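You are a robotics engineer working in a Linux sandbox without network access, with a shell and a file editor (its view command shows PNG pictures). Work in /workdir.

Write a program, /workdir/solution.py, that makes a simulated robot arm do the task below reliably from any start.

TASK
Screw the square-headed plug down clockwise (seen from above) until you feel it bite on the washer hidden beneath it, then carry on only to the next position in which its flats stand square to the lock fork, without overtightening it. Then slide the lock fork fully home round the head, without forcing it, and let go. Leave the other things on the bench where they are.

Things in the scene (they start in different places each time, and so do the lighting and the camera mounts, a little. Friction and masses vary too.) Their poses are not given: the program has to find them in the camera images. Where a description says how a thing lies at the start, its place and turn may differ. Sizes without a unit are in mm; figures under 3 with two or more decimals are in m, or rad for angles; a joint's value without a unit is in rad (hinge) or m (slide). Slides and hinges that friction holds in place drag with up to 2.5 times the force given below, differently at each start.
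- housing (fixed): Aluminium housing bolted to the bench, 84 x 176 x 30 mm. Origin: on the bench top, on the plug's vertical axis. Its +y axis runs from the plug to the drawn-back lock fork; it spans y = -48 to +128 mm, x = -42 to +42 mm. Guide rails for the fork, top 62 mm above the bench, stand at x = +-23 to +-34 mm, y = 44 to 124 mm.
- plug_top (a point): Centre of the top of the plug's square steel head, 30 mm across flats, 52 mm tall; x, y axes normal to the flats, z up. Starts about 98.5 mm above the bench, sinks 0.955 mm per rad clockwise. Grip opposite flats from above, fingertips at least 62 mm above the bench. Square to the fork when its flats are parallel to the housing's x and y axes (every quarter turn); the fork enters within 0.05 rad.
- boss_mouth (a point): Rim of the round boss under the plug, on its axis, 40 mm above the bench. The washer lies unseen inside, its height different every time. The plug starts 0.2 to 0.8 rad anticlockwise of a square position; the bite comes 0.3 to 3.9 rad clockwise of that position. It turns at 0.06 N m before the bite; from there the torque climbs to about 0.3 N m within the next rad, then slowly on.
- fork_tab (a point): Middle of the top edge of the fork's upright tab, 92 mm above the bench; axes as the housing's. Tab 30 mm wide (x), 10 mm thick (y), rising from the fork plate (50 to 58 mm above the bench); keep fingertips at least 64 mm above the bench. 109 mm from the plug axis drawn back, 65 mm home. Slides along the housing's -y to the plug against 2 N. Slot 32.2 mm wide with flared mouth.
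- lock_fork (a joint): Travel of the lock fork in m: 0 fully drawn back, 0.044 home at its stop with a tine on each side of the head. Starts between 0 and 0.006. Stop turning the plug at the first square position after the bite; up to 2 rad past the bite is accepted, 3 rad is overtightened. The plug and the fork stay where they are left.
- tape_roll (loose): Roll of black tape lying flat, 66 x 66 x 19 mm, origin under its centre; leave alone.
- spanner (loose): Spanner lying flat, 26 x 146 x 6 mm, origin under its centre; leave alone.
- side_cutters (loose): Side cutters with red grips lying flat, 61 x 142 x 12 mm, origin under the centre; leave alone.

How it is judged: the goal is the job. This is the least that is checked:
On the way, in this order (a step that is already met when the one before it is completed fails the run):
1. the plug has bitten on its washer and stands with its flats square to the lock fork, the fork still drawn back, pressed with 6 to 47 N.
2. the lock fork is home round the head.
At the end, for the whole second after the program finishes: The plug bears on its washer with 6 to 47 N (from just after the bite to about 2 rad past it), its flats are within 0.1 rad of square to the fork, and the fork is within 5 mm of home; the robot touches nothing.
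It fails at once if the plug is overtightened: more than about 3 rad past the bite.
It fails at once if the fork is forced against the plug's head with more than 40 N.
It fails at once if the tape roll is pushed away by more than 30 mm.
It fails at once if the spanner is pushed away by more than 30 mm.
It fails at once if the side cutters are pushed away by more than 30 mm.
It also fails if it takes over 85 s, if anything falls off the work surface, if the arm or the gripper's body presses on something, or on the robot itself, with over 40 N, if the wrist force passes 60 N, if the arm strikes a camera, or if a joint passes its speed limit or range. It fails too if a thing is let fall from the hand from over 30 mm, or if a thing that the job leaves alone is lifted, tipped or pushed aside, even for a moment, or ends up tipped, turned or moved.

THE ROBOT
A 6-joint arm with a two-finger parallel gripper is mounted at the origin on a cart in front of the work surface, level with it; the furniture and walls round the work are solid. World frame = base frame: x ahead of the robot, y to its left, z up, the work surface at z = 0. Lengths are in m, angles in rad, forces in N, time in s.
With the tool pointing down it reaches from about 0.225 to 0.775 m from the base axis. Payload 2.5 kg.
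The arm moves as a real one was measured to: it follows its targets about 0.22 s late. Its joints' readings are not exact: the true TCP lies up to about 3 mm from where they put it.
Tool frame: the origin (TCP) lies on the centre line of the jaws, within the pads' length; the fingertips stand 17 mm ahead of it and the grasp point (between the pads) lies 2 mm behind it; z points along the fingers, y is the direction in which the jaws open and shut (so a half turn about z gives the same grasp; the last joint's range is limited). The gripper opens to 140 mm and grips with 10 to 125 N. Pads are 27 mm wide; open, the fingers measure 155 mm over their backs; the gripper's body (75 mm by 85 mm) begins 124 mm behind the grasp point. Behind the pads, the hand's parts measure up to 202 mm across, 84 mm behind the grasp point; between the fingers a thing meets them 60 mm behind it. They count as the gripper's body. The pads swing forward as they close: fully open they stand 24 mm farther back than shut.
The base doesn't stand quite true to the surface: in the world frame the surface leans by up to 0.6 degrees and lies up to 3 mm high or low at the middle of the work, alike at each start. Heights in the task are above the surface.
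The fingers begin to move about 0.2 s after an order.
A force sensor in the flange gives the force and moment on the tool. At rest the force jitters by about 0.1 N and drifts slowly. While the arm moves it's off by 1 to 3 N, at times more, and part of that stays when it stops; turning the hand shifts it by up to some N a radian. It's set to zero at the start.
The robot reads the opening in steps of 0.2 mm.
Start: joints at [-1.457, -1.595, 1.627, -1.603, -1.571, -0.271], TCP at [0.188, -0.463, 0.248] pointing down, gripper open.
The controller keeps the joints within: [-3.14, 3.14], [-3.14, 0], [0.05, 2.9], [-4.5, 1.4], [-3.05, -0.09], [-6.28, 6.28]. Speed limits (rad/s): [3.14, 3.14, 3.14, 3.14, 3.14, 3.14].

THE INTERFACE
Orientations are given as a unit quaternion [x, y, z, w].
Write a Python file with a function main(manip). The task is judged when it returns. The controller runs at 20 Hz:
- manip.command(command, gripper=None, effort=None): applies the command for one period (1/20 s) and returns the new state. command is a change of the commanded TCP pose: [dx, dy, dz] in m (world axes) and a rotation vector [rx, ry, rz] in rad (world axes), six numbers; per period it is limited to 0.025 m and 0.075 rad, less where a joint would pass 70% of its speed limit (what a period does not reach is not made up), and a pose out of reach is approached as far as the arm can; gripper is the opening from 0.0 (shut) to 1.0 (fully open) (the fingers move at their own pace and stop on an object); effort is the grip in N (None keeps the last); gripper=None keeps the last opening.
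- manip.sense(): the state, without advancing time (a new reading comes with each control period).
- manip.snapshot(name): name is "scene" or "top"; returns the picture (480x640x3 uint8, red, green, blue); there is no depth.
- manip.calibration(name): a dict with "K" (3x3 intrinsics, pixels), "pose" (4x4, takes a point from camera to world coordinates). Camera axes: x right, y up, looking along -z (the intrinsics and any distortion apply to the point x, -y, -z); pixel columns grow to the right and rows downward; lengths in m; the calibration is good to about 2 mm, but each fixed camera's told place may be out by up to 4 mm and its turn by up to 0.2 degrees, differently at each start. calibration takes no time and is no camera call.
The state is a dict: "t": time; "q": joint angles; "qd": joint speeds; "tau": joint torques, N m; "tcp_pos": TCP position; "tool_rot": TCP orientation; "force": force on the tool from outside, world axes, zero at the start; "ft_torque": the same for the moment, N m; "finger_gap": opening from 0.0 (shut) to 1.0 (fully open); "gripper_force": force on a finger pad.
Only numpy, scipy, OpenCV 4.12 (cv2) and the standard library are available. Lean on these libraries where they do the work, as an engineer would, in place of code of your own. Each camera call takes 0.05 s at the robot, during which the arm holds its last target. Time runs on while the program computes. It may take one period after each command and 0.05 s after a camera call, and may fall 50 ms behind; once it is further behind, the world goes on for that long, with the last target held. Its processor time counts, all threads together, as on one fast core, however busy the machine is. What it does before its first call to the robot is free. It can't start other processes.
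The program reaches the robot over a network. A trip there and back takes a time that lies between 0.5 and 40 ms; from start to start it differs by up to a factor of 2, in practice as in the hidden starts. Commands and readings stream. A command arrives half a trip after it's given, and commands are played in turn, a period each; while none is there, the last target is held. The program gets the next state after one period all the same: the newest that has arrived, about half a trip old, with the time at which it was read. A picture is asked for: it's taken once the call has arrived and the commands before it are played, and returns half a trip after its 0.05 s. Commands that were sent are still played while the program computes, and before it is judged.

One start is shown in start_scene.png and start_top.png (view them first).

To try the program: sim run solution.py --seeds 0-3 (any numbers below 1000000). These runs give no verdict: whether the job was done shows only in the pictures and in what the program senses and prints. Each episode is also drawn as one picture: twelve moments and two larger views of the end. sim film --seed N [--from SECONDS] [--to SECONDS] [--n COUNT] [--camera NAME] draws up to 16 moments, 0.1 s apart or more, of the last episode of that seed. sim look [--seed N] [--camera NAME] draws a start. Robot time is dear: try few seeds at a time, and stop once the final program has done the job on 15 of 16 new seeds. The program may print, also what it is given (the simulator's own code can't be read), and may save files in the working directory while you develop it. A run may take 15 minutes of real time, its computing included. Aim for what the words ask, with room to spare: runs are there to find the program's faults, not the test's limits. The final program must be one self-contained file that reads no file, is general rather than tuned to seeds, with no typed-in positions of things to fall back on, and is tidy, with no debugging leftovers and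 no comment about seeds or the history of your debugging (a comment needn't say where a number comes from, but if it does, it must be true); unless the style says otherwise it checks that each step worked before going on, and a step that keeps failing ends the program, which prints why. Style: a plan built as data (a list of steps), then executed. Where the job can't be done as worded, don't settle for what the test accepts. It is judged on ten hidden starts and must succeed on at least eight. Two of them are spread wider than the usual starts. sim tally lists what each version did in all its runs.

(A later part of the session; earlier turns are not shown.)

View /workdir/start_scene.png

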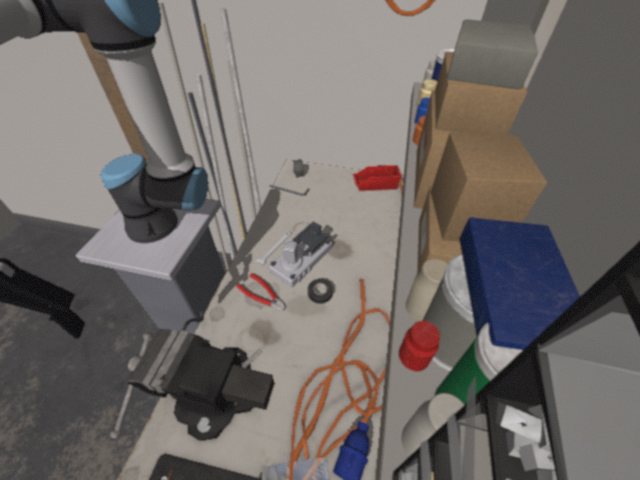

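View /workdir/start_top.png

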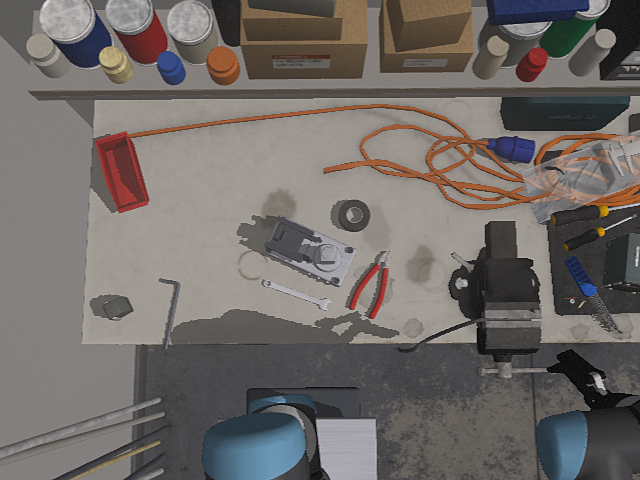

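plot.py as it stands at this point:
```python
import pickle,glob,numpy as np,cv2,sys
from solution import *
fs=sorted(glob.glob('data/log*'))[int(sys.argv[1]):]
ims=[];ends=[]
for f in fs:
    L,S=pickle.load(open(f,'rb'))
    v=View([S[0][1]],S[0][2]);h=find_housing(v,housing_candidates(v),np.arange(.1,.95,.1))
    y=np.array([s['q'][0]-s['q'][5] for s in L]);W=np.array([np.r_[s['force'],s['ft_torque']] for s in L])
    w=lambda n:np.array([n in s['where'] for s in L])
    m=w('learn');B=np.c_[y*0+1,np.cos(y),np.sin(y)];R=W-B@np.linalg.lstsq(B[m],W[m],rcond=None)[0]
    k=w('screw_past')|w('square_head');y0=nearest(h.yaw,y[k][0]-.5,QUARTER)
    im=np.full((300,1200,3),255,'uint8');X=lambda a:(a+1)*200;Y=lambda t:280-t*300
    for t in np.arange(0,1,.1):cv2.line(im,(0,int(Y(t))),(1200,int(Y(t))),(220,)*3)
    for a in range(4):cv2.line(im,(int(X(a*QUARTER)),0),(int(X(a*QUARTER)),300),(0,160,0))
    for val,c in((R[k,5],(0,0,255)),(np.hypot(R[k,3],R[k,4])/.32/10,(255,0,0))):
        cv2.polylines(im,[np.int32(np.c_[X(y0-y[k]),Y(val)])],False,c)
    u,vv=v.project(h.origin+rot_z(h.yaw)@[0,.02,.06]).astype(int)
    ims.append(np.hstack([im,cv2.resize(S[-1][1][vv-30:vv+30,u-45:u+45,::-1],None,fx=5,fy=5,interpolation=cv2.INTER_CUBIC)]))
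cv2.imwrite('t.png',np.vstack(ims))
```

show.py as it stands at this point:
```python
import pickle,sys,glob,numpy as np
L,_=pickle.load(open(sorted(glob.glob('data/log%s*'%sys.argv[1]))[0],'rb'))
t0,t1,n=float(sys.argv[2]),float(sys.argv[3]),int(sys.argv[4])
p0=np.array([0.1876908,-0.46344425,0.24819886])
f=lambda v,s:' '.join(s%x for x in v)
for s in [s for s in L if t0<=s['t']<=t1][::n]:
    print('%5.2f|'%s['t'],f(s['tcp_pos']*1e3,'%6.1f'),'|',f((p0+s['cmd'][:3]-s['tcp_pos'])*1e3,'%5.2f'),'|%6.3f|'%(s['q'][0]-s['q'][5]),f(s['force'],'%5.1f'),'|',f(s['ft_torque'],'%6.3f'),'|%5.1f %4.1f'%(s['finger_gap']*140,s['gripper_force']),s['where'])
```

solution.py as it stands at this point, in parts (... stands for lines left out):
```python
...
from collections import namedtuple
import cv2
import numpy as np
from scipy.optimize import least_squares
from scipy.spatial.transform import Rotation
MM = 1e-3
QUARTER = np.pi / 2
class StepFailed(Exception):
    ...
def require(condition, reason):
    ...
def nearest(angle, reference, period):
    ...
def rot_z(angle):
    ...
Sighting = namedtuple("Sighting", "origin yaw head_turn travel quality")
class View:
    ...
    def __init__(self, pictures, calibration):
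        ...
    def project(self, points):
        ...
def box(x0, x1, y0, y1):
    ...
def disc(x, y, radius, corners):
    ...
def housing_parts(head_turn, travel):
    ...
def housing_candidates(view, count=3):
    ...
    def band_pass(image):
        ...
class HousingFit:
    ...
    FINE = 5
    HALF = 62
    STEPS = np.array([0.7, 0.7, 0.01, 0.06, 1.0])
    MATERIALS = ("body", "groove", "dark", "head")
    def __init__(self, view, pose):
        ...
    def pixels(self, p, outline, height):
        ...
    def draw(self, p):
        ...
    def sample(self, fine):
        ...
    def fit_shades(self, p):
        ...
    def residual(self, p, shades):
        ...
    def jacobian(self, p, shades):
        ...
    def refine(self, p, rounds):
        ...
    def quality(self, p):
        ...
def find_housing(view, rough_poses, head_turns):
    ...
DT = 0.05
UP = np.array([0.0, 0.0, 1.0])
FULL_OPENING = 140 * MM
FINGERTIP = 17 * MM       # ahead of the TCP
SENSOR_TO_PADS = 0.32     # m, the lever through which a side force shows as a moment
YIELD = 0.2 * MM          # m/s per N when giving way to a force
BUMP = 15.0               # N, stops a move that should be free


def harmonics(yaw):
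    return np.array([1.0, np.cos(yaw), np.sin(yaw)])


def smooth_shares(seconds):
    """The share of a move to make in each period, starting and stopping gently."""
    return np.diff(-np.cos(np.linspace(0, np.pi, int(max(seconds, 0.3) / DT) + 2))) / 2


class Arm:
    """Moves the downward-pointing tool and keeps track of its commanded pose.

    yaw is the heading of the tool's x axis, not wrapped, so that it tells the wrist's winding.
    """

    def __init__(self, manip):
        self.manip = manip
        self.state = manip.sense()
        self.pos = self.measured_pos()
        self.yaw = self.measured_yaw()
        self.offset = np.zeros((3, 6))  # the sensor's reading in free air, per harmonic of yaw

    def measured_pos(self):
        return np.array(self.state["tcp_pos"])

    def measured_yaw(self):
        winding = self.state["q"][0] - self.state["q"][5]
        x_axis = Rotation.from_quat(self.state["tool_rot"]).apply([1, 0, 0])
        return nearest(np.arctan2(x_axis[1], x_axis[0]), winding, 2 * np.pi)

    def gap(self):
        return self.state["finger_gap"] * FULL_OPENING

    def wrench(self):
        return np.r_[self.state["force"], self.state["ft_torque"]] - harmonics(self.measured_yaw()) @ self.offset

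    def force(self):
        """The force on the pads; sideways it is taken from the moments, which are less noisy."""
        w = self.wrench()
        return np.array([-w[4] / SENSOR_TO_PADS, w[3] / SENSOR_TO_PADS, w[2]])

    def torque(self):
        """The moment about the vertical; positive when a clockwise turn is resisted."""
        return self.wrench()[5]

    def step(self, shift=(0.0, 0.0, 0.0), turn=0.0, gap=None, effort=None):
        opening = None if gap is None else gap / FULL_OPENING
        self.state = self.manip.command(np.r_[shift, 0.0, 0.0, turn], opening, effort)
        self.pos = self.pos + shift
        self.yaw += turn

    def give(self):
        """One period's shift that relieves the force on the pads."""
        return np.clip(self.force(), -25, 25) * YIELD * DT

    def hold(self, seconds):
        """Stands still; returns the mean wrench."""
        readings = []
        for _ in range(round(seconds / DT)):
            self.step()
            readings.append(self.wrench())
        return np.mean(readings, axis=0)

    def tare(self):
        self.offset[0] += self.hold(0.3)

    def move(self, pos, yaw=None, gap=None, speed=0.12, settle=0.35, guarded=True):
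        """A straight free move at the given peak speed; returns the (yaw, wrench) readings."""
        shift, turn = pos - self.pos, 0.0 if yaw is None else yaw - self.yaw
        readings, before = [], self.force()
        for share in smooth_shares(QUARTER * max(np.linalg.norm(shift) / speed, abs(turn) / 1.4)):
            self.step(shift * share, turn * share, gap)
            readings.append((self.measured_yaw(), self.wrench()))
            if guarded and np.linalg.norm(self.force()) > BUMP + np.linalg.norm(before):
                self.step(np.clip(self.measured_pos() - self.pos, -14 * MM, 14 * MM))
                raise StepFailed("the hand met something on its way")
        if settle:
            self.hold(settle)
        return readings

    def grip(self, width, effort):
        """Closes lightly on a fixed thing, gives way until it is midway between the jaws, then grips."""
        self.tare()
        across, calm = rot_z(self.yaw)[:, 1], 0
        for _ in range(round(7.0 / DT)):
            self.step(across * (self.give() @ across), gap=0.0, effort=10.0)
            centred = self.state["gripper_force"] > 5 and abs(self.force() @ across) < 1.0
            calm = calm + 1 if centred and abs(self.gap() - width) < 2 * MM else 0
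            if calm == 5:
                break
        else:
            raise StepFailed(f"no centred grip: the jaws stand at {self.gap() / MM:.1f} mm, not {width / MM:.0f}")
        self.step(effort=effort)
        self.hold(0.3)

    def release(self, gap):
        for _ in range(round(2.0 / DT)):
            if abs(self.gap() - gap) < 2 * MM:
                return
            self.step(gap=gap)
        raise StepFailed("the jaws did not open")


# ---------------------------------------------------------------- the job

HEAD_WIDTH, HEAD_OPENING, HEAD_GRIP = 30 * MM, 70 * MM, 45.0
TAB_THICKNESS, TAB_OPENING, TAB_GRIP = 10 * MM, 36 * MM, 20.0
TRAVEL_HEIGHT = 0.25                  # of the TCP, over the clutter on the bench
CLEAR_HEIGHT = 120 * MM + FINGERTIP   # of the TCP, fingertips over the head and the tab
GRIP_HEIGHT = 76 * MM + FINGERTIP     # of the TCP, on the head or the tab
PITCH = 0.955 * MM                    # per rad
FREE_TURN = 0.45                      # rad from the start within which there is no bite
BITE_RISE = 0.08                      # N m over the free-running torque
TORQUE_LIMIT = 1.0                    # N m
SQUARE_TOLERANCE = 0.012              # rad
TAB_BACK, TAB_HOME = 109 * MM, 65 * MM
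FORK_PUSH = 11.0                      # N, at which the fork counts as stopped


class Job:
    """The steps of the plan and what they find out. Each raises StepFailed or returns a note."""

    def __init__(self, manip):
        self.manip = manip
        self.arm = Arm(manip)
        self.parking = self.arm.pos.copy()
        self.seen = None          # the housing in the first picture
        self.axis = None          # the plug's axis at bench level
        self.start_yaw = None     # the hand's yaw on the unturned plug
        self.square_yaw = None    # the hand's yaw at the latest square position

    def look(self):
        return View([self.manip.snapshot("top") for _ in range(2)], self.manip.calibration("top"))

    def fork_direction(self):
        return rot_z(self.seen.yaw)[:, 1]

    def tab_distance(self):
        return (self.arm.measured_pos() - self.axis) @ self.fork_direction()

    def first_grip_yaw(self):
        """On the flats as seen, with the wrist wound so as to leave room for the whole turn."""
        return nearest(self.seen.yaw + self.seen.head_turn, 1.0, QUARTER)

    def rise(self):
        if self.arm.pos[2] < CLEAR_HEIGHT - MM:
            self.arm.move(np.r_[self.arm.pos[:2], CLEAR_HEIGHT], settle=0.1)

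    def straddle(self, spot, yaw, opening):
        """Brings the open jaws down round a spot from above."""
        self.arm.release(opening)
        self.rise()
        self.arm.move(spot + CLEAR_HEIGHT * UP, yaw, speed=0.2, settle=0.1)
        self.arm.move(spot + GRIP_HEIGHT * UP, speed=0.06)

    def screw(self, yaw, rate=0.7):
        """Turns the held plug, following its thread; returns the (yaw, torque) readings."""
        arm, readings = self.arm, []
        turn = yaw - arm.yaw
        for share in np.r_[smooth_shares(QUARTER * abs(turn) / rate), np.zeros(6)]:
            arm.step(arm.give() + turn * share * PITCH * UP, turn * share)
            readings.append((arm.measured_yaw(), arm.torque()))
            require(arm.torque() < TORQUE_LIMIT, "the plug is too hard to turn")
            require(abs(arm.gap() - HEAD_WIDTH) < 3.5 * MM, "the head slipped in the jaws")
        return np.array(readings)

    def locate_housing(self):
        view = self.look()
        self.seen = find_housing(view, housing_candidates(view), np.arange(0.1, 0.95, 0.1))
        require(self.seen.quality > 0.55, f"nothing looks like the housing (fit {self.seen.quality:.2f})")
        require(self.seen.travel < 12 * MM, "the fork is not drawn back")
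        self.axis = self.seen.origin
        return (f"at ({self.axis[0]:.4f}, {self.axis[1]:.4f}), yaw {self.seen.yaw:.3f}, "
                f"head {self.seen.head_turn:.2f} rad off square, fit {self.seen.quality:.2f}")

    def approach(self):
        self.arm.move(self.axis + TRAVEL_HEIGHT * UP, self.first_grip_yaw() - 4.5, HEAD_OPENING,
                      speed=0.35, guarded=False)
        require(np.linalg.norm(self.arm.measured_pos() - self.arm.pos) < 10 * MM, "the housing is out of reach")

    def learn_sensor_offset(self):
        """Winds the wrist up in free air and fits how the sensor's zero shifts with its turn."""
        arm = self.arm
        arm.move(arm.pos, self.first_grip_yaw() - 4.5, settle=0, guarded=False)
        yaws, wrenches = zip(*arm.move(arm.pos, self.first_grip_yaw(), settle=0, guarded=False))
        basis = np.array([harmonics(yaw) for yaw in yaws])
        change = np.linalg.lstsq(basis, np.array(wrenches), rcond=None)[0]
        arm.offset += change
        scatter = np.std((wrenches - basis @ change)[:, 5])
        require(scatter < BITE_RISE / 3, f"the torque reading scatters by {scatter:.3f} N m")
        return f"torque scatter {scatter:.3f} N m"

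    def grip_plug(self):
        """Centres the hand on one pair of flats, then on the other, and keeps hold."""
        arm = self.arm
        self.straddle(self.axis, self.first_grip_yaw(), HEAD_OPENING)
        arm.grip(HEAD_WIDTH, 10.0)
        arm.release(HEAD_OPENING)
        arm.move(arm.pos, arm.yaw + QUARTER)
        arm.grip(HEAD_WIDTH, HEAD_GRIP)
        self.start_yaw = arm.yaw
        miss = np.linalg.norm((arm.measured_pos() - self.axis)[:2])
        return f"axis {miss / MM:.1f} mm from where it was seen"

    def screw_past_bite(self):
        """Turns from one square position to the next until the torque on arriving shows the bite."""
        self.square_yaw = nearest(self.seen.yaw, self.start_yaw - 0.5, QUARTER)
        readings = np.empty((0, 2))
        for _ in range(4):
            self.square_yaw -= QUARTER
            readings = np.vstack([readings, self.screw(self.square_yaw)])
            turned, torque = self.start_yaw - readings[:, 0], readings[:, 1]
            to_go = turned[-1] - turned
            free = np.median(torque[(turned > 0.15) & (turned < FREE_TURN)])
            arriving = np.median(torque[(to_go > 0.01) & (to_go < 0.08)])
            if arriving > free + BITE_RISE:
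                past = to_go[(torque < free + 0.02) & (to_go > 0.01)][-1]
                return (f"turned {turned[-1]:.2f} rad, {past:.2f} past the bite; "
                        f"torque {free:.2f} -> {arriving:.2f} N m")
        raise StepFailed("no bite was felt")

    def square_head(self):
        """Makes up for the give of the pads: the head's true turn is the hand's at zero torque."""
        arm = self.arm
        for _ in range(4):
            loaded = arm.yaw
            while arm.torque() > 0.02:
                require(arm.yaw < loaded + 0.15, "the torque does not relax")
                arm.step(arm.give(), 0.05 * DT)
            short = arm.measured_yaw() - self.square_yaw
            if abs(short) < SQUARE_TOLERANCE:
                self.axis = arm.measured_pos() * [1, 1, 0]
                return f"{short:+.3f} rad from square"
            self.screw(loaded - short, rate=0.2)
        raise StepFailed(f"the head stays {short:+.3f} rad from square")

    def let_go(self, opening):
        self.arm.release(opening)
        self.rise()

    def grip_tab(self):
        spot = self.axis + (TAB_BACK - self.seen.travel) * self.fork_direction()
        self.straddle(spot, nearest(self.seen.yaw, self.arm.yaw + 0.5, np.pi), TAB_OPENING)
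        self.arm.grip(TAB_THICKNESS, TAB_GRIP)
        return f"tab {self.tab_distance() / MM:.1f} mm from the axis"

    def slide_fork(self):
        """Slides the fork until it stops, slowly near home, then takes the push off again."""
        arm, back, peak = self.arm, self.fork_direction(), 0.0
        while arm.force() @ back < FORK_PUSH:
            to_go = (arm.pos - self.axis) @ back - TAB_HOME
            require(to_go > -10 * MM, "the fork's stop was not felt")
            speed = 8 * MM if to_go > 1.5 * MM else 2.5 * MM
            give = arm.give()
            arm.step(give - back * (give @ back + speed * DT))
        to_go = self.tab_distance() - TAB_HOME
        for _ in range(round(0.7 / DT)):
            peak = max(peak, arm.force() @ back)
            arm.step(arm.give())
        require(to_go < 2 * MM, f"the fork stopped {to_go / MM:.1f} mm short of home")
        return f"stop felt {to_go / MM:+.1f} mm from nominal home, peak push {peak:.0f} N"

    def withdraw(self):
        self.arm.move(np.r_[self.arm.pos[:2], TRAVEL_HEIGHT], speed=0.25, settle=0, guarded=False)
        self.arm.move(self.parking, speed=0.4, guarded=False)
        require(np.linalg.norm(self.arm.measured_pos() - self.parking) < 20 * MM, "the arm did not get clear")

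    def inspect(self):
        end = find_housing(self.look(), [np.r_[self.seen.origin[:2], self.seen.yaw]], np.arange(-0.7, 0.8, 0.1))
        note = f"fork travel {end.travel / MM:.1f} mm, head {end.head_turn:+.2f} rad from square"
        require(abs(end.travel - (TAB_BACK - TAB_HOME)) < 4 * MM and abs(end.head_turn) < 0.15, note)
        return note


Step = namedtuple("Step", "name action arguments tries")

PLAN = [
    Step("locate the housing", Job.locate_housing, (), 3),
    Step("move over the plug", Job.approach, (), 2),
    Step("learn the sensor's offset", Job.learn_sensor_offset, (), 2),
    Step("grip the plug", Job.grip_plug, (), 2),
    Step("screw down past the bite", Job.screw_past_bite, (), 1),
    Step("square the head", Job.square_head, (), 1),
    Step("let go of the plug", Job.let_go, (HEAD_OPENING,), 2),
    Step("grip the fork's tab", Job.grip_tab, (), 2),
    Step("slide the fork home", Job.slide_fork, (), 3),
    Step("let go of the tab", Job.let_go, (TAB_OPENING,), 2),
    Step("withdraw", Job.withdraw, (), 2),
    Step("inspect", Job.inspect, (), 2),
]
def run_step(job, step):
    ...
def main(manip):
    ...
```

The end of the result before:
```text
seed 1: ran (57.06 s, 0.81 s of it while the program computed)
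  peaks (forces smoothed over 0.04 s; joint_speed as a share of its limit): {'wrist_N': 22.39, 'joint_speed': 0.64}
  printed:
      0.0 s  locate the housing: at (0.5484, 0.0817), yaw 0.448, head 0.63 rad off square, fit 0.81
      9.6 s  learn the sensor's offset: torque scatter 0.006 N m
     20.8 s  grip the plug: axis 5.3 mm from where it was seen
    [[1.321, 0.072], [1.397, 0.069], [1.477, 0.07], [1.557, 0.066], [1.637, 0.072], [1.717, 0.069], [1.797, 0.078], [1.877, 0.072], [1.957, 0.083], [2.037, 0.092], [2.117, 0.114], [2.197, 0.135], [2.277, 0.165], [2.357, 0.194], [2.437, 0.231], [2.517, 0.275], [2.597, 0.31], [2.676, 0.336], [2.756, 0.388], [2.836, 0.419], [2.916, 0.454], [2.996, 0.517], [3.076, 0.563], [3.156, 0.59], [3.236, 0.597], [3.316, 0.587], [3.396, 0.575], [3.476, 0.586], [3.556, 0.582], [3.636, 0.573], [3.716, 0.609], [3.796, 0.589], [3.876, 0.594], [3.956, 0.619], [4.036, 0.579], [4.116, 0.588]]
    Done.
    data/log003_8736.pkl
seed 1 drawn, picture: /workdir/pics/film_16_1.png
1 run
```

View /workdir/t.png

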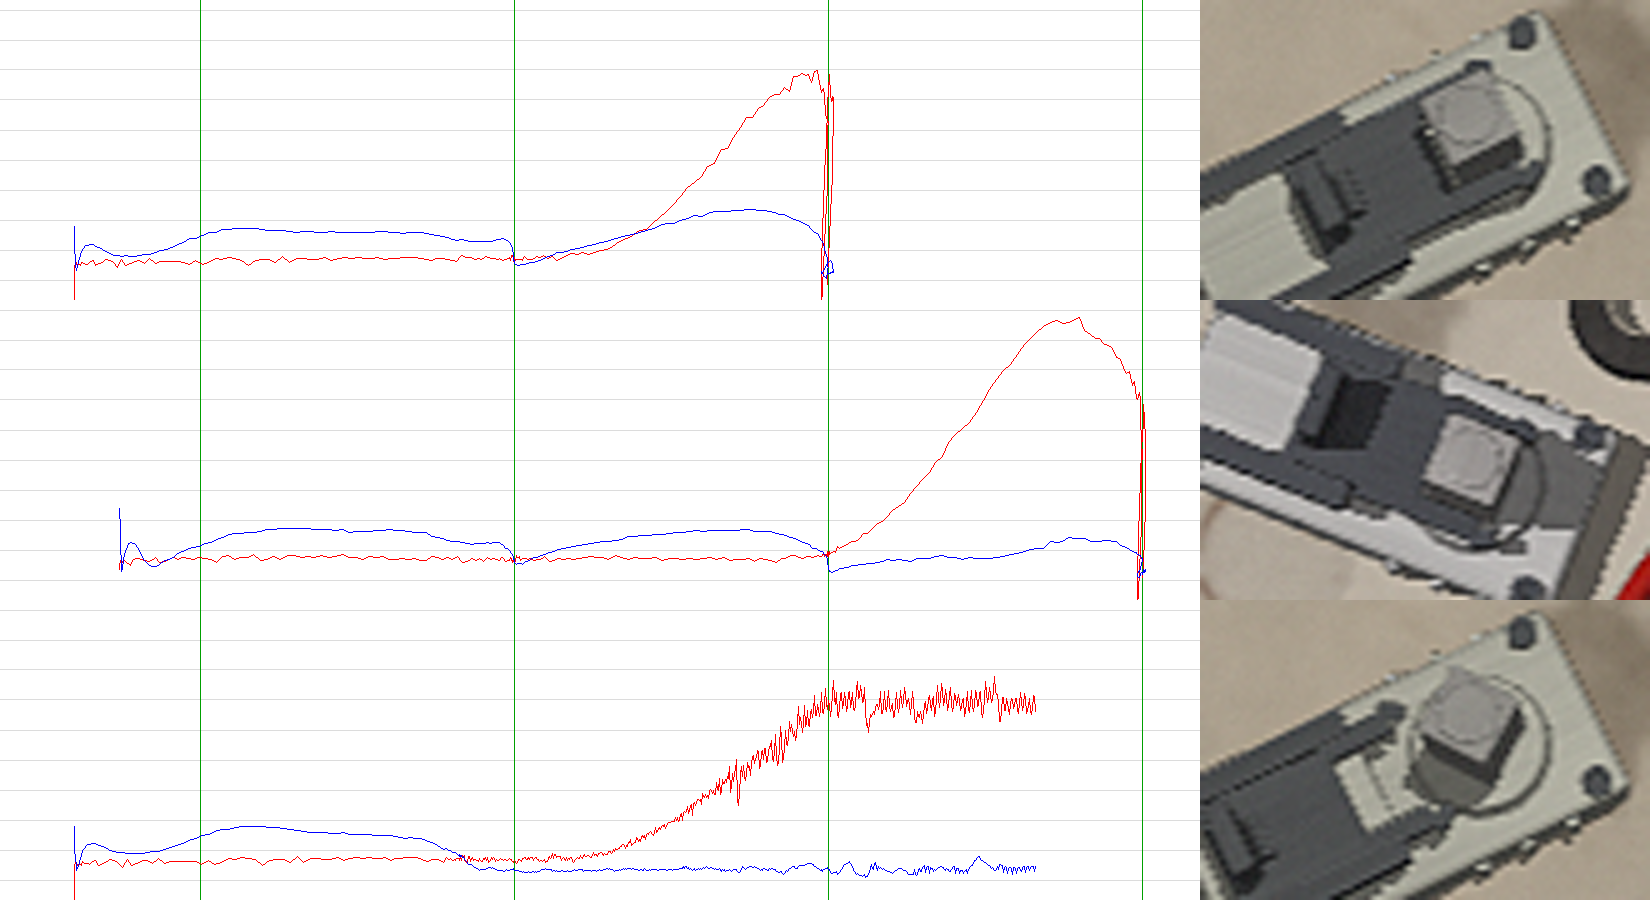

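```bash
cd /workdir; sed -i 's/TORQUE_LIMIT = 1.0 /TORQUE_LIMIT = 1.4 /' solution.py; cat solution.py logwrap.py > exp.py; sim run exp.py --seeds 3-6; python3 plot.py 4; python3 - <<'E'
import pickle,glob,numpy as np
for f in sorted(glob.glob('data/log*'))[1:]:
    L,_=pickle.load(open(f,'rb'))
    M=np.array([s['ft_torque'] for s in L if 'slide_fork' in s['where']])
    if len(M):
        z=np.mean([s['ft_torque'] for s in L if 'grip_tab/grip/tare' in s['where']],0)
        print(f,'fork drag',np.median(np.hypot(*(M-z)[:,:2].T))/.32,'Tz',np.median((M-z)[:,2]))
E
```

View /workdir/t.png

```text
seed 3: ran (52.23 s, 1.07 s of it while the program computed)
  peaks (forces smoothed over 0.04 s; joint_speed as a share of its limit): {'wrist_N': 21.07, 'joint_speed': 0.69}
  printed:
      0.0 s  locate the housing: at (0.4630, 0.0784), yaw 0.080, head 0.73 rad off square, fit 0.93
      9.5 s  learn the sensor's offset: torque scatter 0.005 N m
     20.4 s  grip the plug: axis 3.6 mm from where it was seen
     29.7 s  screw down past the bite: turned 3.86 rad, 1.10 past the bite; torque 0.07 -> 0.62 N m
     32.3 s  square the head: -0.005 rad from square
     39.2 s  grip the fork's tab: tab 104.1 mm from the axis
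     45.7 s  slide the fork home: stop felt -0.8 mm from nominal home, peak push 13 N
     50.5 s  inspect: fork travel 44.6 mm, head -0.00 rad from square
    Done.
    data/log007_8840.pkl
seed 4: ran (49.55 s, 1.18 s of it while the program computed)
  peaks (forces smoothed over 0.04 s; joint_speed as a share of its limit): {'wrist_N': 21.88, 'joint_speed': 0.58}
  printed:
      0.0 s  locate the housing: at (0.4838, 0.0422), yaw -0.425, head 0.50 rad off square, fit 0.94
      9.3 s  learn the sensor's offset: torque scatter 0.005 N m
     18.7 s  grip the plug: axis 4.8 mm from where it was seen
     27.5 s  screw down past the bite: turned 3.64 rad, 1.35 past the bite; torque 0.07 -> 0.68 N m
     30.8 s  square the head: -0.012 rad from square
     36.1 s  grip the fork's tab: tab 103.7 mm from the axis
     42.9 s  slide the fork home: stop felt -0.5 mm from nominal home, peak push 13 N
     47.7 s  inspect: fork travel 44.5 mm, head -0.00 rad from square
    Done.
    data/log005_505.pkl
seed 5: ran (50.53 s, 1.39 s of it while the program computed)
  peaks (forces smoothed over 0.04 s; joint_speed as a share of its limit): {'wrist_N': 13.86, 'joint_speed': 0.67}
  printed:
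      0.0 s  locate the housing: at (0.5775, 0.0465), yaw -0.220, head 0.80 rad off square, fit 0.93
      9.7 s  learn the sensor's offset: torque scatter 0.010 N m
     18.8 s  grip the plug: axis 2.3 mm from where it was seen
     28.3 s  screw down past the bite: turned 3.94 rad, 1.37 past the bite; torque 0.06 -> 0.64 N m
     29.9 s  square the head: -0.011 rad from square
     36.2 s  grip the fork's tab: tab 106.1 mm from the axis
     43.4 s  slide the fork home: stop felt -0.2 mm from nominal home, peak push 13 N
     48.4 s  inspect: fork travel 44.5 mm, head -0.01 rad from square
    Done.
    data/log006_4432.pkl
seed 6: ran (47.31 s, 1.33 s of it while the program computed)
  peaks (forces smoothed over 0.04 s; joint_speed as a share of its limit): {'wrist_N': 12.56, 'joint_speed': 0.55}
  printed:
      0.0 s  locate the housing: at (0.5440, 0.0699), yaw -0.125, head 0.21 rad off square, fit 0.90
      9.6 s  learn the sensor's offset: torque scatter 0.009 N m
     19.4 s  grip the plug: axis 1.8 mm from where it was seen
     27.6 s  screw down past the bite: turned 3.35 rad, 0.46 past the bite; torque 0.07 -> 0.21 N m
     28.0 s  square the head: +0.008 rad from square
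     33.3 s  grip the fork's tab: tab 104.6 mm from the axis
     40.4 s  slide the fork home: stop felt -0.8 mm from nominal home, peak push 13 N
     45.4 s  inspect: fork travel 44.3 mm, head +0.00 rad from square
    Done.
    data/log004_3093.pkl
seed 3 drawn, picture: /workdir/pics/film_20_3.png
seed 4 drawn, picture: /workdir/pics/film_20_4.png
seed 5 drawn, picture: /workdir/pics/film_20_5.png
seed 6 drawn, picture: /workdir/pics/film_20_6.png
4 run
data/log001_8736.pkl fork drag 5.094605292366508 Tz 0.30809752418011216
data/log002_3378.pkl fork drag 2.360008883988041 Tz 0.36464864443205885
data/log004_3093.pkl fork drag 3.286123940119079 Tz 0.30446419353267107
data/log005_505.pkl fork drag 4.159574211794284 Tz 0.3740316875472772
data/log006_4432.pkl fork drag 3.4014178365699252 Tz 0.38155417960529686
data/log007_8840.pkl fork drag 4.871035425765021 Tz 0.058860779289006314
```

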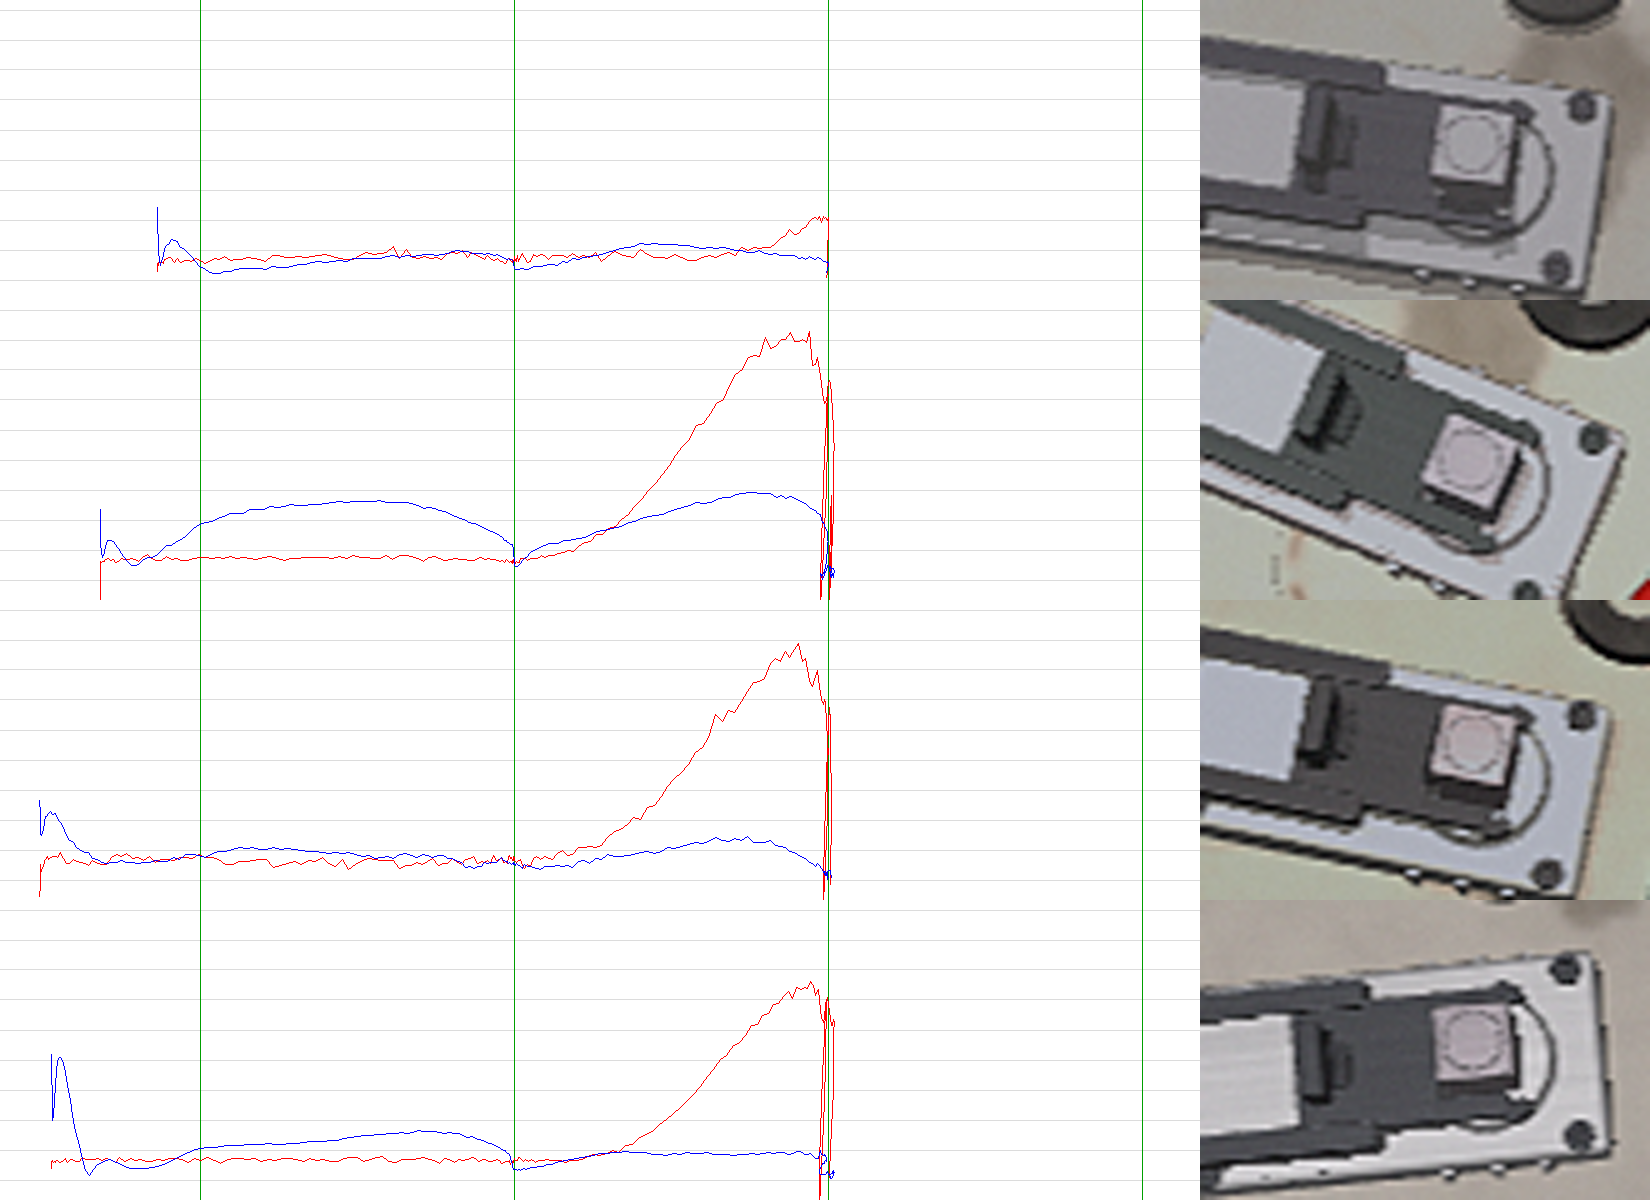

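```bash
cd /workdir; cat > e3.py <<'E'
def wig(self):
    a=self.arm
    for extra in (0,-np.pi):
        spot = self.axis + (TAB_BACK - self.seen.travel) * self.fork_direction()
        self.straddle(spot, self.seen.yaw+extra, TAB_OPENING); a.grip(TAB_THICKNESS,TAB_GRIP)
        y=a.yaw;o=[]
        for d in (0,0.01,0.02,0.03,0.01,0,-0.01,-0.02):
            a.step(turn=y+d-a.yaw)
            for _ in range(9):a.step(a.give())
            o.append((round(float(a.measured_yaw()-y),3),round(float(a.torque()),2)))
        print(o)
PLAN=PLAN[:3]+[Step('wig',wig,(),1),PLAN[9]]
E
cat solution.py e3.py > exp.py; sim run exp.py --seeds 3-4
```

```text
seed 3: ran (33.18 s, 0.96 s of it while the program computed)
  peaks (forces smoothed over 0.04 s; joint_speed as a share of its limit): {'wrist_N': 6.92, 'joint_speed': 0.69}
  printed:
      0.0 s  locate the housing: at (0.4630, 0.0784), yaw 0.080, head 0.73 rad off square, fit 0.93
      9.7 s  learn the sensor's offset: torque scatter 0.005 N m
    [(0.009, 0.08), (0.017, -0.33), (0.027, -0.51), (0.037, -0.63), (0.019, -0.35), (0.009, 0.07), (-0.001, 0.4), (-0.01, 0.54)]
    [(0.009, 0.08), (0.017, -0.33), (0.027, -0.51), (0.037, -0.63), (0.019, -0.36), (0.009, 0.06), (-0.001, 0.41), (-0.01, 0.55)]
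    Done.
seed 4: ran (33.32 s, 0.65 s of it while the program computed)
  peaks (forces smoothed over 0.04 s; joint_speed as a share of its limit): {'wrist_N': 4.28, 'joint_speed': 0.58}
  printed:
      0.0 s  locate the housing: at (0.4838, 0.0422), yaw -0.425, head 0.50 rad off square, fit 0.94
      9.2 s  learn the sensor's offset: torque scatter 0.005 N m
    [(0.0, 0.33), (0.01, 0.1), (0.019, -0.28), (0.029, -0.47), (0.011, 0.05), (0.001, 0.33), (-0.009, 0.46), (-0.019, 0.54)]
    [(0.0, 0.34), (0.01, 0.09), (0.019, -0.29), (0.029, -0.49), (0.011, 0.04), (0.001, 0.32), (-0.009, 0.46), (-0.019, 0.56)]
    Done.
seed 3 drawn, picture: /workdir/pics/film_22_3.png
seed 4 drawn, picture: /workdir/pics/film_22_4.png
2 run
```

```bash
cd /workdir; python3 show.py 006 28 30.3 2 | cut -c1-6,48-; python3 show.py 005 27.3 31.2 2| cut -c1-6,48-; python3 - <<'E'
import pickle,glob,numpy as np
from scipy.spatial.transform import Rotation as R
for f in sorted(glob.glob('data/log*'))[1:]:
    L,_=pickle.load(open(f,'rb'))
    s=[s for s in L if 'grip_plug/grip/tare' in s['where']][-1]
    qd=np.abs([x['qd'] for x in L]);i=qd.max(1).argmax()
    print(f,(R.from_quat(s['tool_rot'])*(R.from_rotvec(s['cmd'][3:])*R.from_quat(L[0]['tool_rot'])).inv()).as_rotvec().round(4),qd.max(0).round(2),L[i]['t'],np.max([abs(x['q'][5]) for x in L]))
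E
```

```text
28.04| |-1.773|   1.9  -1.5   0.3 | -0.110 -0.112  0.550 | 28.1 47.5 run_step/screw_past_bite/screw
28.14| |-1.782|   1.9  -1.2  -0.5 | -0.099 -0.107  0.467 | 28.1 47.5 run_step/screw_past_bite/screw
28.24| |-1.787|   2.2  -1.4  -0.4 | -0.076 -0.132  0.401 | 28.1 47.5 run_step/screw_past_bite/screw
28.34| |-1.789|   2.6  -1.4  -0.7 | -0.059 -0.132  0.386 | 28.1 47.5 run_step/square_head
28.44| |-1.790|   2.3  -1.3  -0.4 | -0.046 -0.118  0.383 | 28.1 47.5 run_step/square_head
28.54| |-1.788|   2.3  -0.9  -0.3 | -0.023 -0.129  0.277 | 28.1 47.5 run_step/square_head
28.64| |-1.785|   1.9  -0.7  -0.0 |  0.023 -0.114  0.142 | 28.1 47.5 run_step/square_head
28.74| |-1.780|   1.8  -0.8  -0.1 |  0.044 -0.117  0.068 | 28.1 47.5 run_step/square_head
28.84| |-1.776|   2.2  -1.3   0.2 |  0.031 -0.115 -0.015 | 28.1 47.5 run_step/square_head
28.94| |-1.771|   2.1  -0.9  -0.2 |  0.052 -0.113 -0.081 | 28.1 47.5 run_step/square_head/screw
29.04| |-1.767|   2.0  -0.9  -0.2 |  0.068 -0.111 -0.137 | 28.1 47.5 run_step/square_head/screw
29.14| |-1.767|   2.1  -1.1  -0.1 |  0.055 -0.103 -0.050 | 28.1 47.5 run_step/square_head/screw
29.24| |-1.775|   2.1  -0.7   0.3 |  0.018 -0.103  0.187 | 28.1 47.5 run_step/square_head/screw
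29.34| |-1.787|   1.7  -1.3   0.5 | -0.020 -0.053  0.391 | 28.1 47.5 run_step/square_head/screw
29.44| |-1.797|   1.7  -1.2   0.2 | -0.064 -0.039  0.523 | 28.1 47.5 run_step/square_head/screw
29.54| |-1.803|   2.1  -1.5  -0.2 | -0.080 -0.099  0.341 | 28.1 47.5 run_step/square_head/screw
29.64| |-1.806|   1.9  -1.3  -0.0 | -0.057 -0.132  0.227 | 28.1 47.5 run_step/square_head
29.74| |-1.807|   1.8  -1.4  -0.1 | -0.054 -0.160  0.192 | 28.1 47.4 run_step/square_head
29.84| |-1.806|   2.1  -1.5   0.0 | -0.028 -0.187  0.111 | 28.1 47.4 run_step/square_head
29.94| |-1.802|   2.1  -1.4   0.2 | -0.013 -0.209 -0.069 | 28.1 47.4 run_step/square_head
30.04| |-1.798|   2.4  -1.2  -0.1 |  0.014 -0.235 -0.139 | 28.1 47.4 run_step/let_go/release
30.14| |-1.795|   2.3  -1.2  -0.1 |  0.036 -0.230 -0.195 | 28.1 47.4 run_step/let_go/release
30.24| |-1.793|   2.5  -0.4   0.5 | -0.013 -0.158 -0.050 | 42.2  0.0 run_step/let_go/release
27.34| |-0.417|   4.5  -4.0   0.7 | -0.565 -0.266  0.632 | 28.1 47.6 run_step/screw_past_bite/screw
27.44| |-0.421|   4.1  -3.6   0.5 | -0.504 -0.260  0.651 | 28.1 47.6 run_step/screw_past_bite/screw
27.54| |-0.423|   4.3  -3.5   0.5 | -0.455 -0.271  0.646 | 28.1 47.6 run_step/square_head
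27.64| |-0.423|   4.2  -3.3   0.3 | -0.393 -0.281  0.635 | 28.1 47.5 run_step/square_head
27.74| |-0.421|   4.2  -3.1   0.1 | -0.326 -0.280  0.530 | 28.1 47.5 run_step/square_head
27.84| |-0.418|   4.1  -3.2   0.5 | -0.246 -0.271  0.395 | 28.1 47.5 run_step/square_head
27.94| |-0.414|   3.8  -3.1   0.3 | -0.185 -0.219  0.318 | 28.1 47.5 run_step/square_head
28.04| |-0.409|   3.6  -2.9   0.1 | -0.141 -0.204  0.256 | 28.1 47.5 run_step/square_head
28.14| |-0.404|   3.7  -2.7  -0.1 | -0.086 -0.175  0.182 | 28.1 47.5 run_step/square_head
28.24| |-0.399|   3.7  -2.8  -0.1 | -0.056 -0.164  0.115 | 28.1 47.5 run_step/square_head
28.34| |-0.394|   3.8  -2.9   0.3 | -0.022 -0.132  0.041 | 28.1 47.5 run_step/square_head
28.44| |-0.389|   3.8  -2.8   0.3 |  0.004 -0.114 -0.019 | 28.1 47.6 run_step/square_head/screw
28.54| |-0.387|   3.9  -3.0   0.6 |  0.010 -0.105 -0.034 | 28.1 47.6 run_step/square_head/screw
28.64| |-0.390|   3.5  -2.9   0.8 | -0.019 -0.092  0.153 | 28.1 47.6 run_step/square_head/screw
28.74| |-0.400|   3.8  -3.3   0.3 | -0.080 -0.109  0.341 | 28.1 47.6 run_step/square_head/screw
28.84| |-0.414|   3.5  -3.1   0.1 | -0.159 -0.105  0.563 | 28.1 47.6 run_step/square_head/screw
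28.94| |-0.429|   3.1  -3.1   0.5 | -0.201 -0.098  0.694 | 28.1 47.6 run_step/square_head/screw
29.04| |-0.441|   3.3  -2.4   0.3 | -0.180 -0.093  0.649 | 28.1 47.6 run_step/square_head/screw
29.14| |-0.449|   3.8  -2.0  -0.1 | -0.168 -0.120  0.535 | 28.1 47.5 run_step/square_head/screw
29.24| |-0.452|   3.7  -2.5  -0.5 | -0.159 -0.136  0.501 | 28.1 47.5 run_step/square_head/screw
29.34| |-0.454|   3.5  -2.4  -0.6 | -0.149 -0.133  0.481 | 28.1 47.5 run_step/square_head
29.44| |-0.453|   3.7  -2.0  -0.3 | -0.121 -0.122  0.442 | 28.1 47.5 run_step/square_head
29.54| |-0.450|   3.3  -2.1  -0.3 | -0.075 -0.080  0.285 | 28.1 47.6 run_step/square_head
29.64| |-0.446|   3.1  -2.5  -0.2 | -0.025 -0.051  0.195 | 28.1 47.6 run_step/square_head
29.74| |-0.442|   2.7  -2.4   0.0 |  0.011 -0.024  0.122 | 28.1 47.6 run_step/square_head
29.84| |-0.437|   3.0  -2.5   0.4 |  0.040 -0.014  0.047 | 28.1 47.6 run_step/square_head
29.94| |-0.432|   3.2  -2.6   0.6 |  0.045  0.000 -0.017 | 28.1 47.6 run_step/square_head/screw
30.04| |-0.430|   3.2  -2.4   0.3 |  0.054 -0.017 -0.039 | 28.1 47.6 run_step/square_head/screw
30.14| |-0.432|   3.0  -2.3   0.4 |  0.031 -0.039  0.088 | 28.1 47.6 run_step/square_head/screw
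30.24| |-0.436|   3.8  -2.1   0.2 | -0.010 -0.067  0.227 | 28.1 47.6 run_step/square_head/screw
30.34| |-0.439|   3.4  -2.2  -0.2 | -0.028 -0.101  0.285 | 28.1 47.6 run_step/square_head/screw
30.44| |-0.441|   3.9  -2.2  -0.2 | -0.033 -0.117  0.301 | 28.1 47.6 run_step/square_head/screw
30.54| |-0.442|   3.5  -1.9  -0.4 | -0.035 -0.121  0.310 | 28.1 47.6 run_step/square_head
30.64| |-0.441|   3.6  -1.7  -0.3 | -0.010 -0.119  0.230 | 28.1 47.6 run_step/square_head
30.74| |-0.438|   3.5  -1.7  -0.1 |  0.029 -0.099  0.072 | 28.1 47.6 run_step/square_head
30.84| |-0.434|   3.3  -1.7   0.5 |  0.056 -0.065  0.009 | 28.1 47.6 run_step/let_go/release
30.94| |-0.430|   3.4  -2.1   0.3 |  0.068 -0.043 -0.044 | 28.1 47.6 run_step/let_go/release
31.04| |-0.428|   3.0  -0.5  -1.3 |  0.055 -0.141  0.019 | 32.1  0.0 run_step/let_go/release
31.14| |-0.426|   2.9  -1.3  -0.2 | -0.038 -0.099  0.025 | 56.7  0.0 run_step/let_go/release
data/log001_8736.pkl [ 0.     -0.     -0.0004] [1.02 0.4  0.45 0.53 0.07 2.01] 2.7167 3.327
data/log002_3378.pkl [ 0.     -0.     -0.0004] [0.97 0.33 0.46 0.53 0.05 1.91] 2.5667 3.40434
data/log003_8736.pkl [ 0.     -0.     -0.0004] [0.85 0.33 0.39 0.45 0.07 2.01] 2.7167 3.327
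data/log004_3093.pkl [ 0.      0.     -0.0004] [0.98 0.41 0.45 0.52 0.12 1.72] 2.7833 3.347388
data/log005_505.pkl [ 0.     -0.     -0.0004] [0.99 0.36 0.45 0.53 0.05 1.82] 2.5917 3.4058040000000003
data/log006_4432.pkl [-0.     -0.     -0.0004] [0.94 0.43 0.46 0.52 0.2  2.12] 2.6917 3.7668
data/log007_8840.pkl [ 0.    -0.     0.008] [1.09 0.4  0.46 0.54 0.14 2.17] 2.775 3.5533680000000003
```

```bash
cd /workdir; python3 - <<'E'
s=open('solution.py').read()
def rep(a,b):
    global s
    assert s.count(a)==1,a
    s=s.replace(a,b)
def block(a,b,new):
    global s
    i=s.index(a);j=s.index(b,i);s=s[:i]+new+s[j:]
block('def smooth_shares','class Arm','')
block('    def move(self','            self.step(shift * share','''    def move(self, pos, yaw=None, gap=None, speed=0.12, rate=1.3, settle=0.35, guarded=True):
        """A smooth, straight free move within a peak speed and rate; returns the (yaw, wrench) readings."""
        shift, turn = pos - self.pos, 0.0 if yaw is None else yaw - self.yaw
        seconds = np.pi / 2 * max(np.linalg.norm(shift) / speed, abs(turn) / rate)
        readings, before = [], self.force()
        for share in np.diff(-np.cos(np.linspace(0, np.pi, int(seconds / DT) + 2))) / 2:
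''')
block('    def screw(self','    def locate_housing','''    def screw(self, yaw, top_rate=FREE_RATE):
        """Turns the held plug clockwise down its thread, slowly under load; returns (yaws, torques)."""
        arm, yaws, torques = self.arm, [], []
        rate, resting = 0.0, 0
        while resting < 7:
            to_go = max(arm.yaw - yaw, 0.0)
            loaded = torques and np.mean(torques[-3:]) > self.free_torque + BITE_RISE / 2.5
            braking = np.sqrt(2 * TURN_ACCELERATION * to_go)
            rate = min(rate + TURN_ACCELERATION * DT, LOADED_RATE if loaded else top_rate, braking, to_go / DT)
            resting += to_go < 1e-6
            arm.step(arm.give() - rate * DT * PITCH * UP, -rate * DT)
            yaws.append(arm.measured_yaw())
            torques.append(arm.torque())
            require(torques[-1] < TORQUE_LIMIT, "the plug is too hard to turn")
            require(abs(arm.gap() - HEAD_WIDTH) < 3.5 * MM, "the head slipped in the jaws")
        return np.array(yaws), np.array(torques)

''')
block('    def approach','        yaws, wrenches','''    def approach(self):
        arm, target = self.arm, self.axis + TRAVEL_HEIGHT * UP
        arm.move(target, self.first_grip_yaw() - WIND_UP, HEAD_OPENING, speed=0.3, rate=0.9, settle=0.8,
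                 guarded=False)
        arm.pos, arm.yaw = arm.measured_pos(), arm.measured_yaw()
        require(np.linalg.norm(arm.pos - target) < 5 * MM, "the housing is out of reach")

    def learn_sensor_offset(self):
        """Winds the wrist up in free air and fits how the sensor's zero shifts with its turn."""
        arm = self.arm
        arm.move(arm.pos, self.first_grip_yaw() - WIND_UP, settle=0, guarded=False)
''')
block('    def screw_past_bite','    def square_head','''    def feel_free_torque(self):
        yaws, torques = self.screw(self.start_yaw - FREE_TURN, FREE_RATE / 2)
        turned = self.start_yaw - yaws
        self.free_torque = np.median(torques[(turned > 0.1) & (turned < FREE_TURN - 0.01)])
        require(0.02 < self.free_torque < 0.22, f"the plug runs at {self.free_torque:.3f} N m")
        return f"{self.free_torque:.3f} N m"

    def screw_past_bite(self):
        """Turns from one square position to the next until the torque on arriving shows the bite."""
        self.square_yaw = nearest(self.seen.yaw, self.start_yaw - 0.5, QUARTER)
        bite_yaw = self.arm.yaw
        for _ in range(4):
            self.square_yaw -= QUARTER
            yaws, torques = self.screw(self.square_yaw)
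            to_go, rise = yaws - self.square_yaw, torques - self.free_torque
            bite_yaw = yaws[(rise < 0.01) & (to_go > 0.01)].min(initial=bite_yaw)
            arriving = np.median(rise[(to_go > 0.01) & (to_go < 0.08)])
            if arriving > BITE_RISE:
                return (f"turned {self.start_yaw - self.square_yaw:.2f} rad, about "
                        f"{bite_yaw - self.square_yaw:.1f} past the bite; torque up {arriving:.2f} N m")
        raise StepFailed("no bite was felt")

''')
block('            if abs(short) < SQUARE','        raise StepFailed(f"the head stays','''            require(short > -1.5 * SQUARE_TOLERANCE, f"the head is {-short:.3f} rad past square")
            if short < SQUARE_TOLERANCE:
                self.axis = arm.measured_pos() * [1, 1, 0]
                return f"{short:+.3f} rad from square"
            self.screw(loaded - short + SQUARE_TOLERANCE / 2, LOADED_RATE)
''')
block('FREE_TURN =','TAB_BACK,','''WIND_UP = 4.5                         # rad turned in free air before gripping
FREE_TURN = 0.42                      # rad from the start within which there is no bite
FREE_RATE, LOADED_RATE = 0.6, 0.17    # rad/s before and after the bite
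TURN_ACCELERATION = 1.2               # rad/s^2
BITE_RISE = 0.09                      # N m over the free-running torque
TORQUE_LIMIT = 1.2                    # N m
SQUARE_TOLERANCE = 0.02               # rad
''')
rep('''        self.square_yaw = None ''','''        self.free_torque = np.inf  # the plug's torque before the bite
        self.square_yaw = None ''')
for a in ('self.seen = None   ','self.axis = None   ','self.start_yaw = None   ','self.square_yaw = None   '): rep(a,a+' ')
rep('''    Step("screw down past''','''    Step("feel the free-running torque", Job.feel_free_torque, (), 1),
    Step("screw down past''')
rep('quality > 0.55','quality > 0.5')
rep(''' and abs(end.head_turn) < 0.15''','')
rep('''    def inspect(self):
''','''    def inspect(self):
        """Confirms by eye that the fork is home, which it can only be round a square head."""
''')
rep('''    def locate_housing(self):''','''    def locate_housing(self):''')
open('solution.py','w').write(s)
E
cat solution.py logwrap.py > exp.py; sim run exp.py --seeds 7-8; python3 plot.py 8
```

View /workdir/t.png

```text
seed 7: ran (59.13 s, 1.07 s of it while the program computed)
  peaks (forces smoothed over 0.04 s; joint_speed as a share of its limit): {'wrist_N': 13.22, 'joint_speed': 0.42}
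  printed:
      0.0 s  locate the housing: at (0.4841, 0.0386), yaw -0.275, head 0.60 rad off square, fit 0.94
     12.3 s  learn the sensor's offset: torque scatter 0.006 N m
     20.8 s  grip the plug: axis 0.4 mm from where it was seen
     22.8 s  feel the free-running torque: 0.060 N m
     36.9 s  screw down past the bite: turned 5.31 rad, about 1.2 past the bite; torque up 0.58 N m
     39.4 s  square the head: +0.003 rad from square
     45.1 s  grip the fork's tab: tab 108.6 mm from the axis
     52.5 s  slide the fork home: stop felt -0.6 mm from nominal home, peak push 13 N
     57.2 s  inspect: fork travel 44.4 mm, head -0.00 rad from square
    Done.
    data/log009_542.pkl
seed 8: ran (57.73 s, 1.84 s of it while the program computed)
  peaks (forces smoothed over 0.04 s; joint_speed as a share of its limit): {'wrist_N': 15.88, 'joint_speed': 0.42}
  printed:
      0.0 s  locate the housing: at (0.4743, 0.0205), yaw 0.285, head 0.27 rad off square, fit 0.94
     12.5 s  learn the sensor's offset: torque scatter 0.005 N m
     22.3 s  grip the plug: axis 2.4 mm from where it was seen
     24.2 s  feel the free-running torque: 0.067 N m
     35.0 s  screw down past the bite: turned 3.41 rad, about 1.4 past the bite; torque up 0.51 N m
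     37.4 s  square the head: +0.005 rad from square
     43.8 s  grip the fork's tab: tab 106.1 mm from the axis
     51.0 s  slide the fork home: stop felt -0.6 mm from nominal home, peak push 13 N
     55.6 s  inspect: fork travel 44.8 mm, head -0.00 rad from square
    Done.
    data/log008_3301.pkl
seed 7 drawn, picture: /workdir/pics/film_24_7.png
seed 8 drawn, picture: /workdir/pics/film_24_8.png
2 run
```

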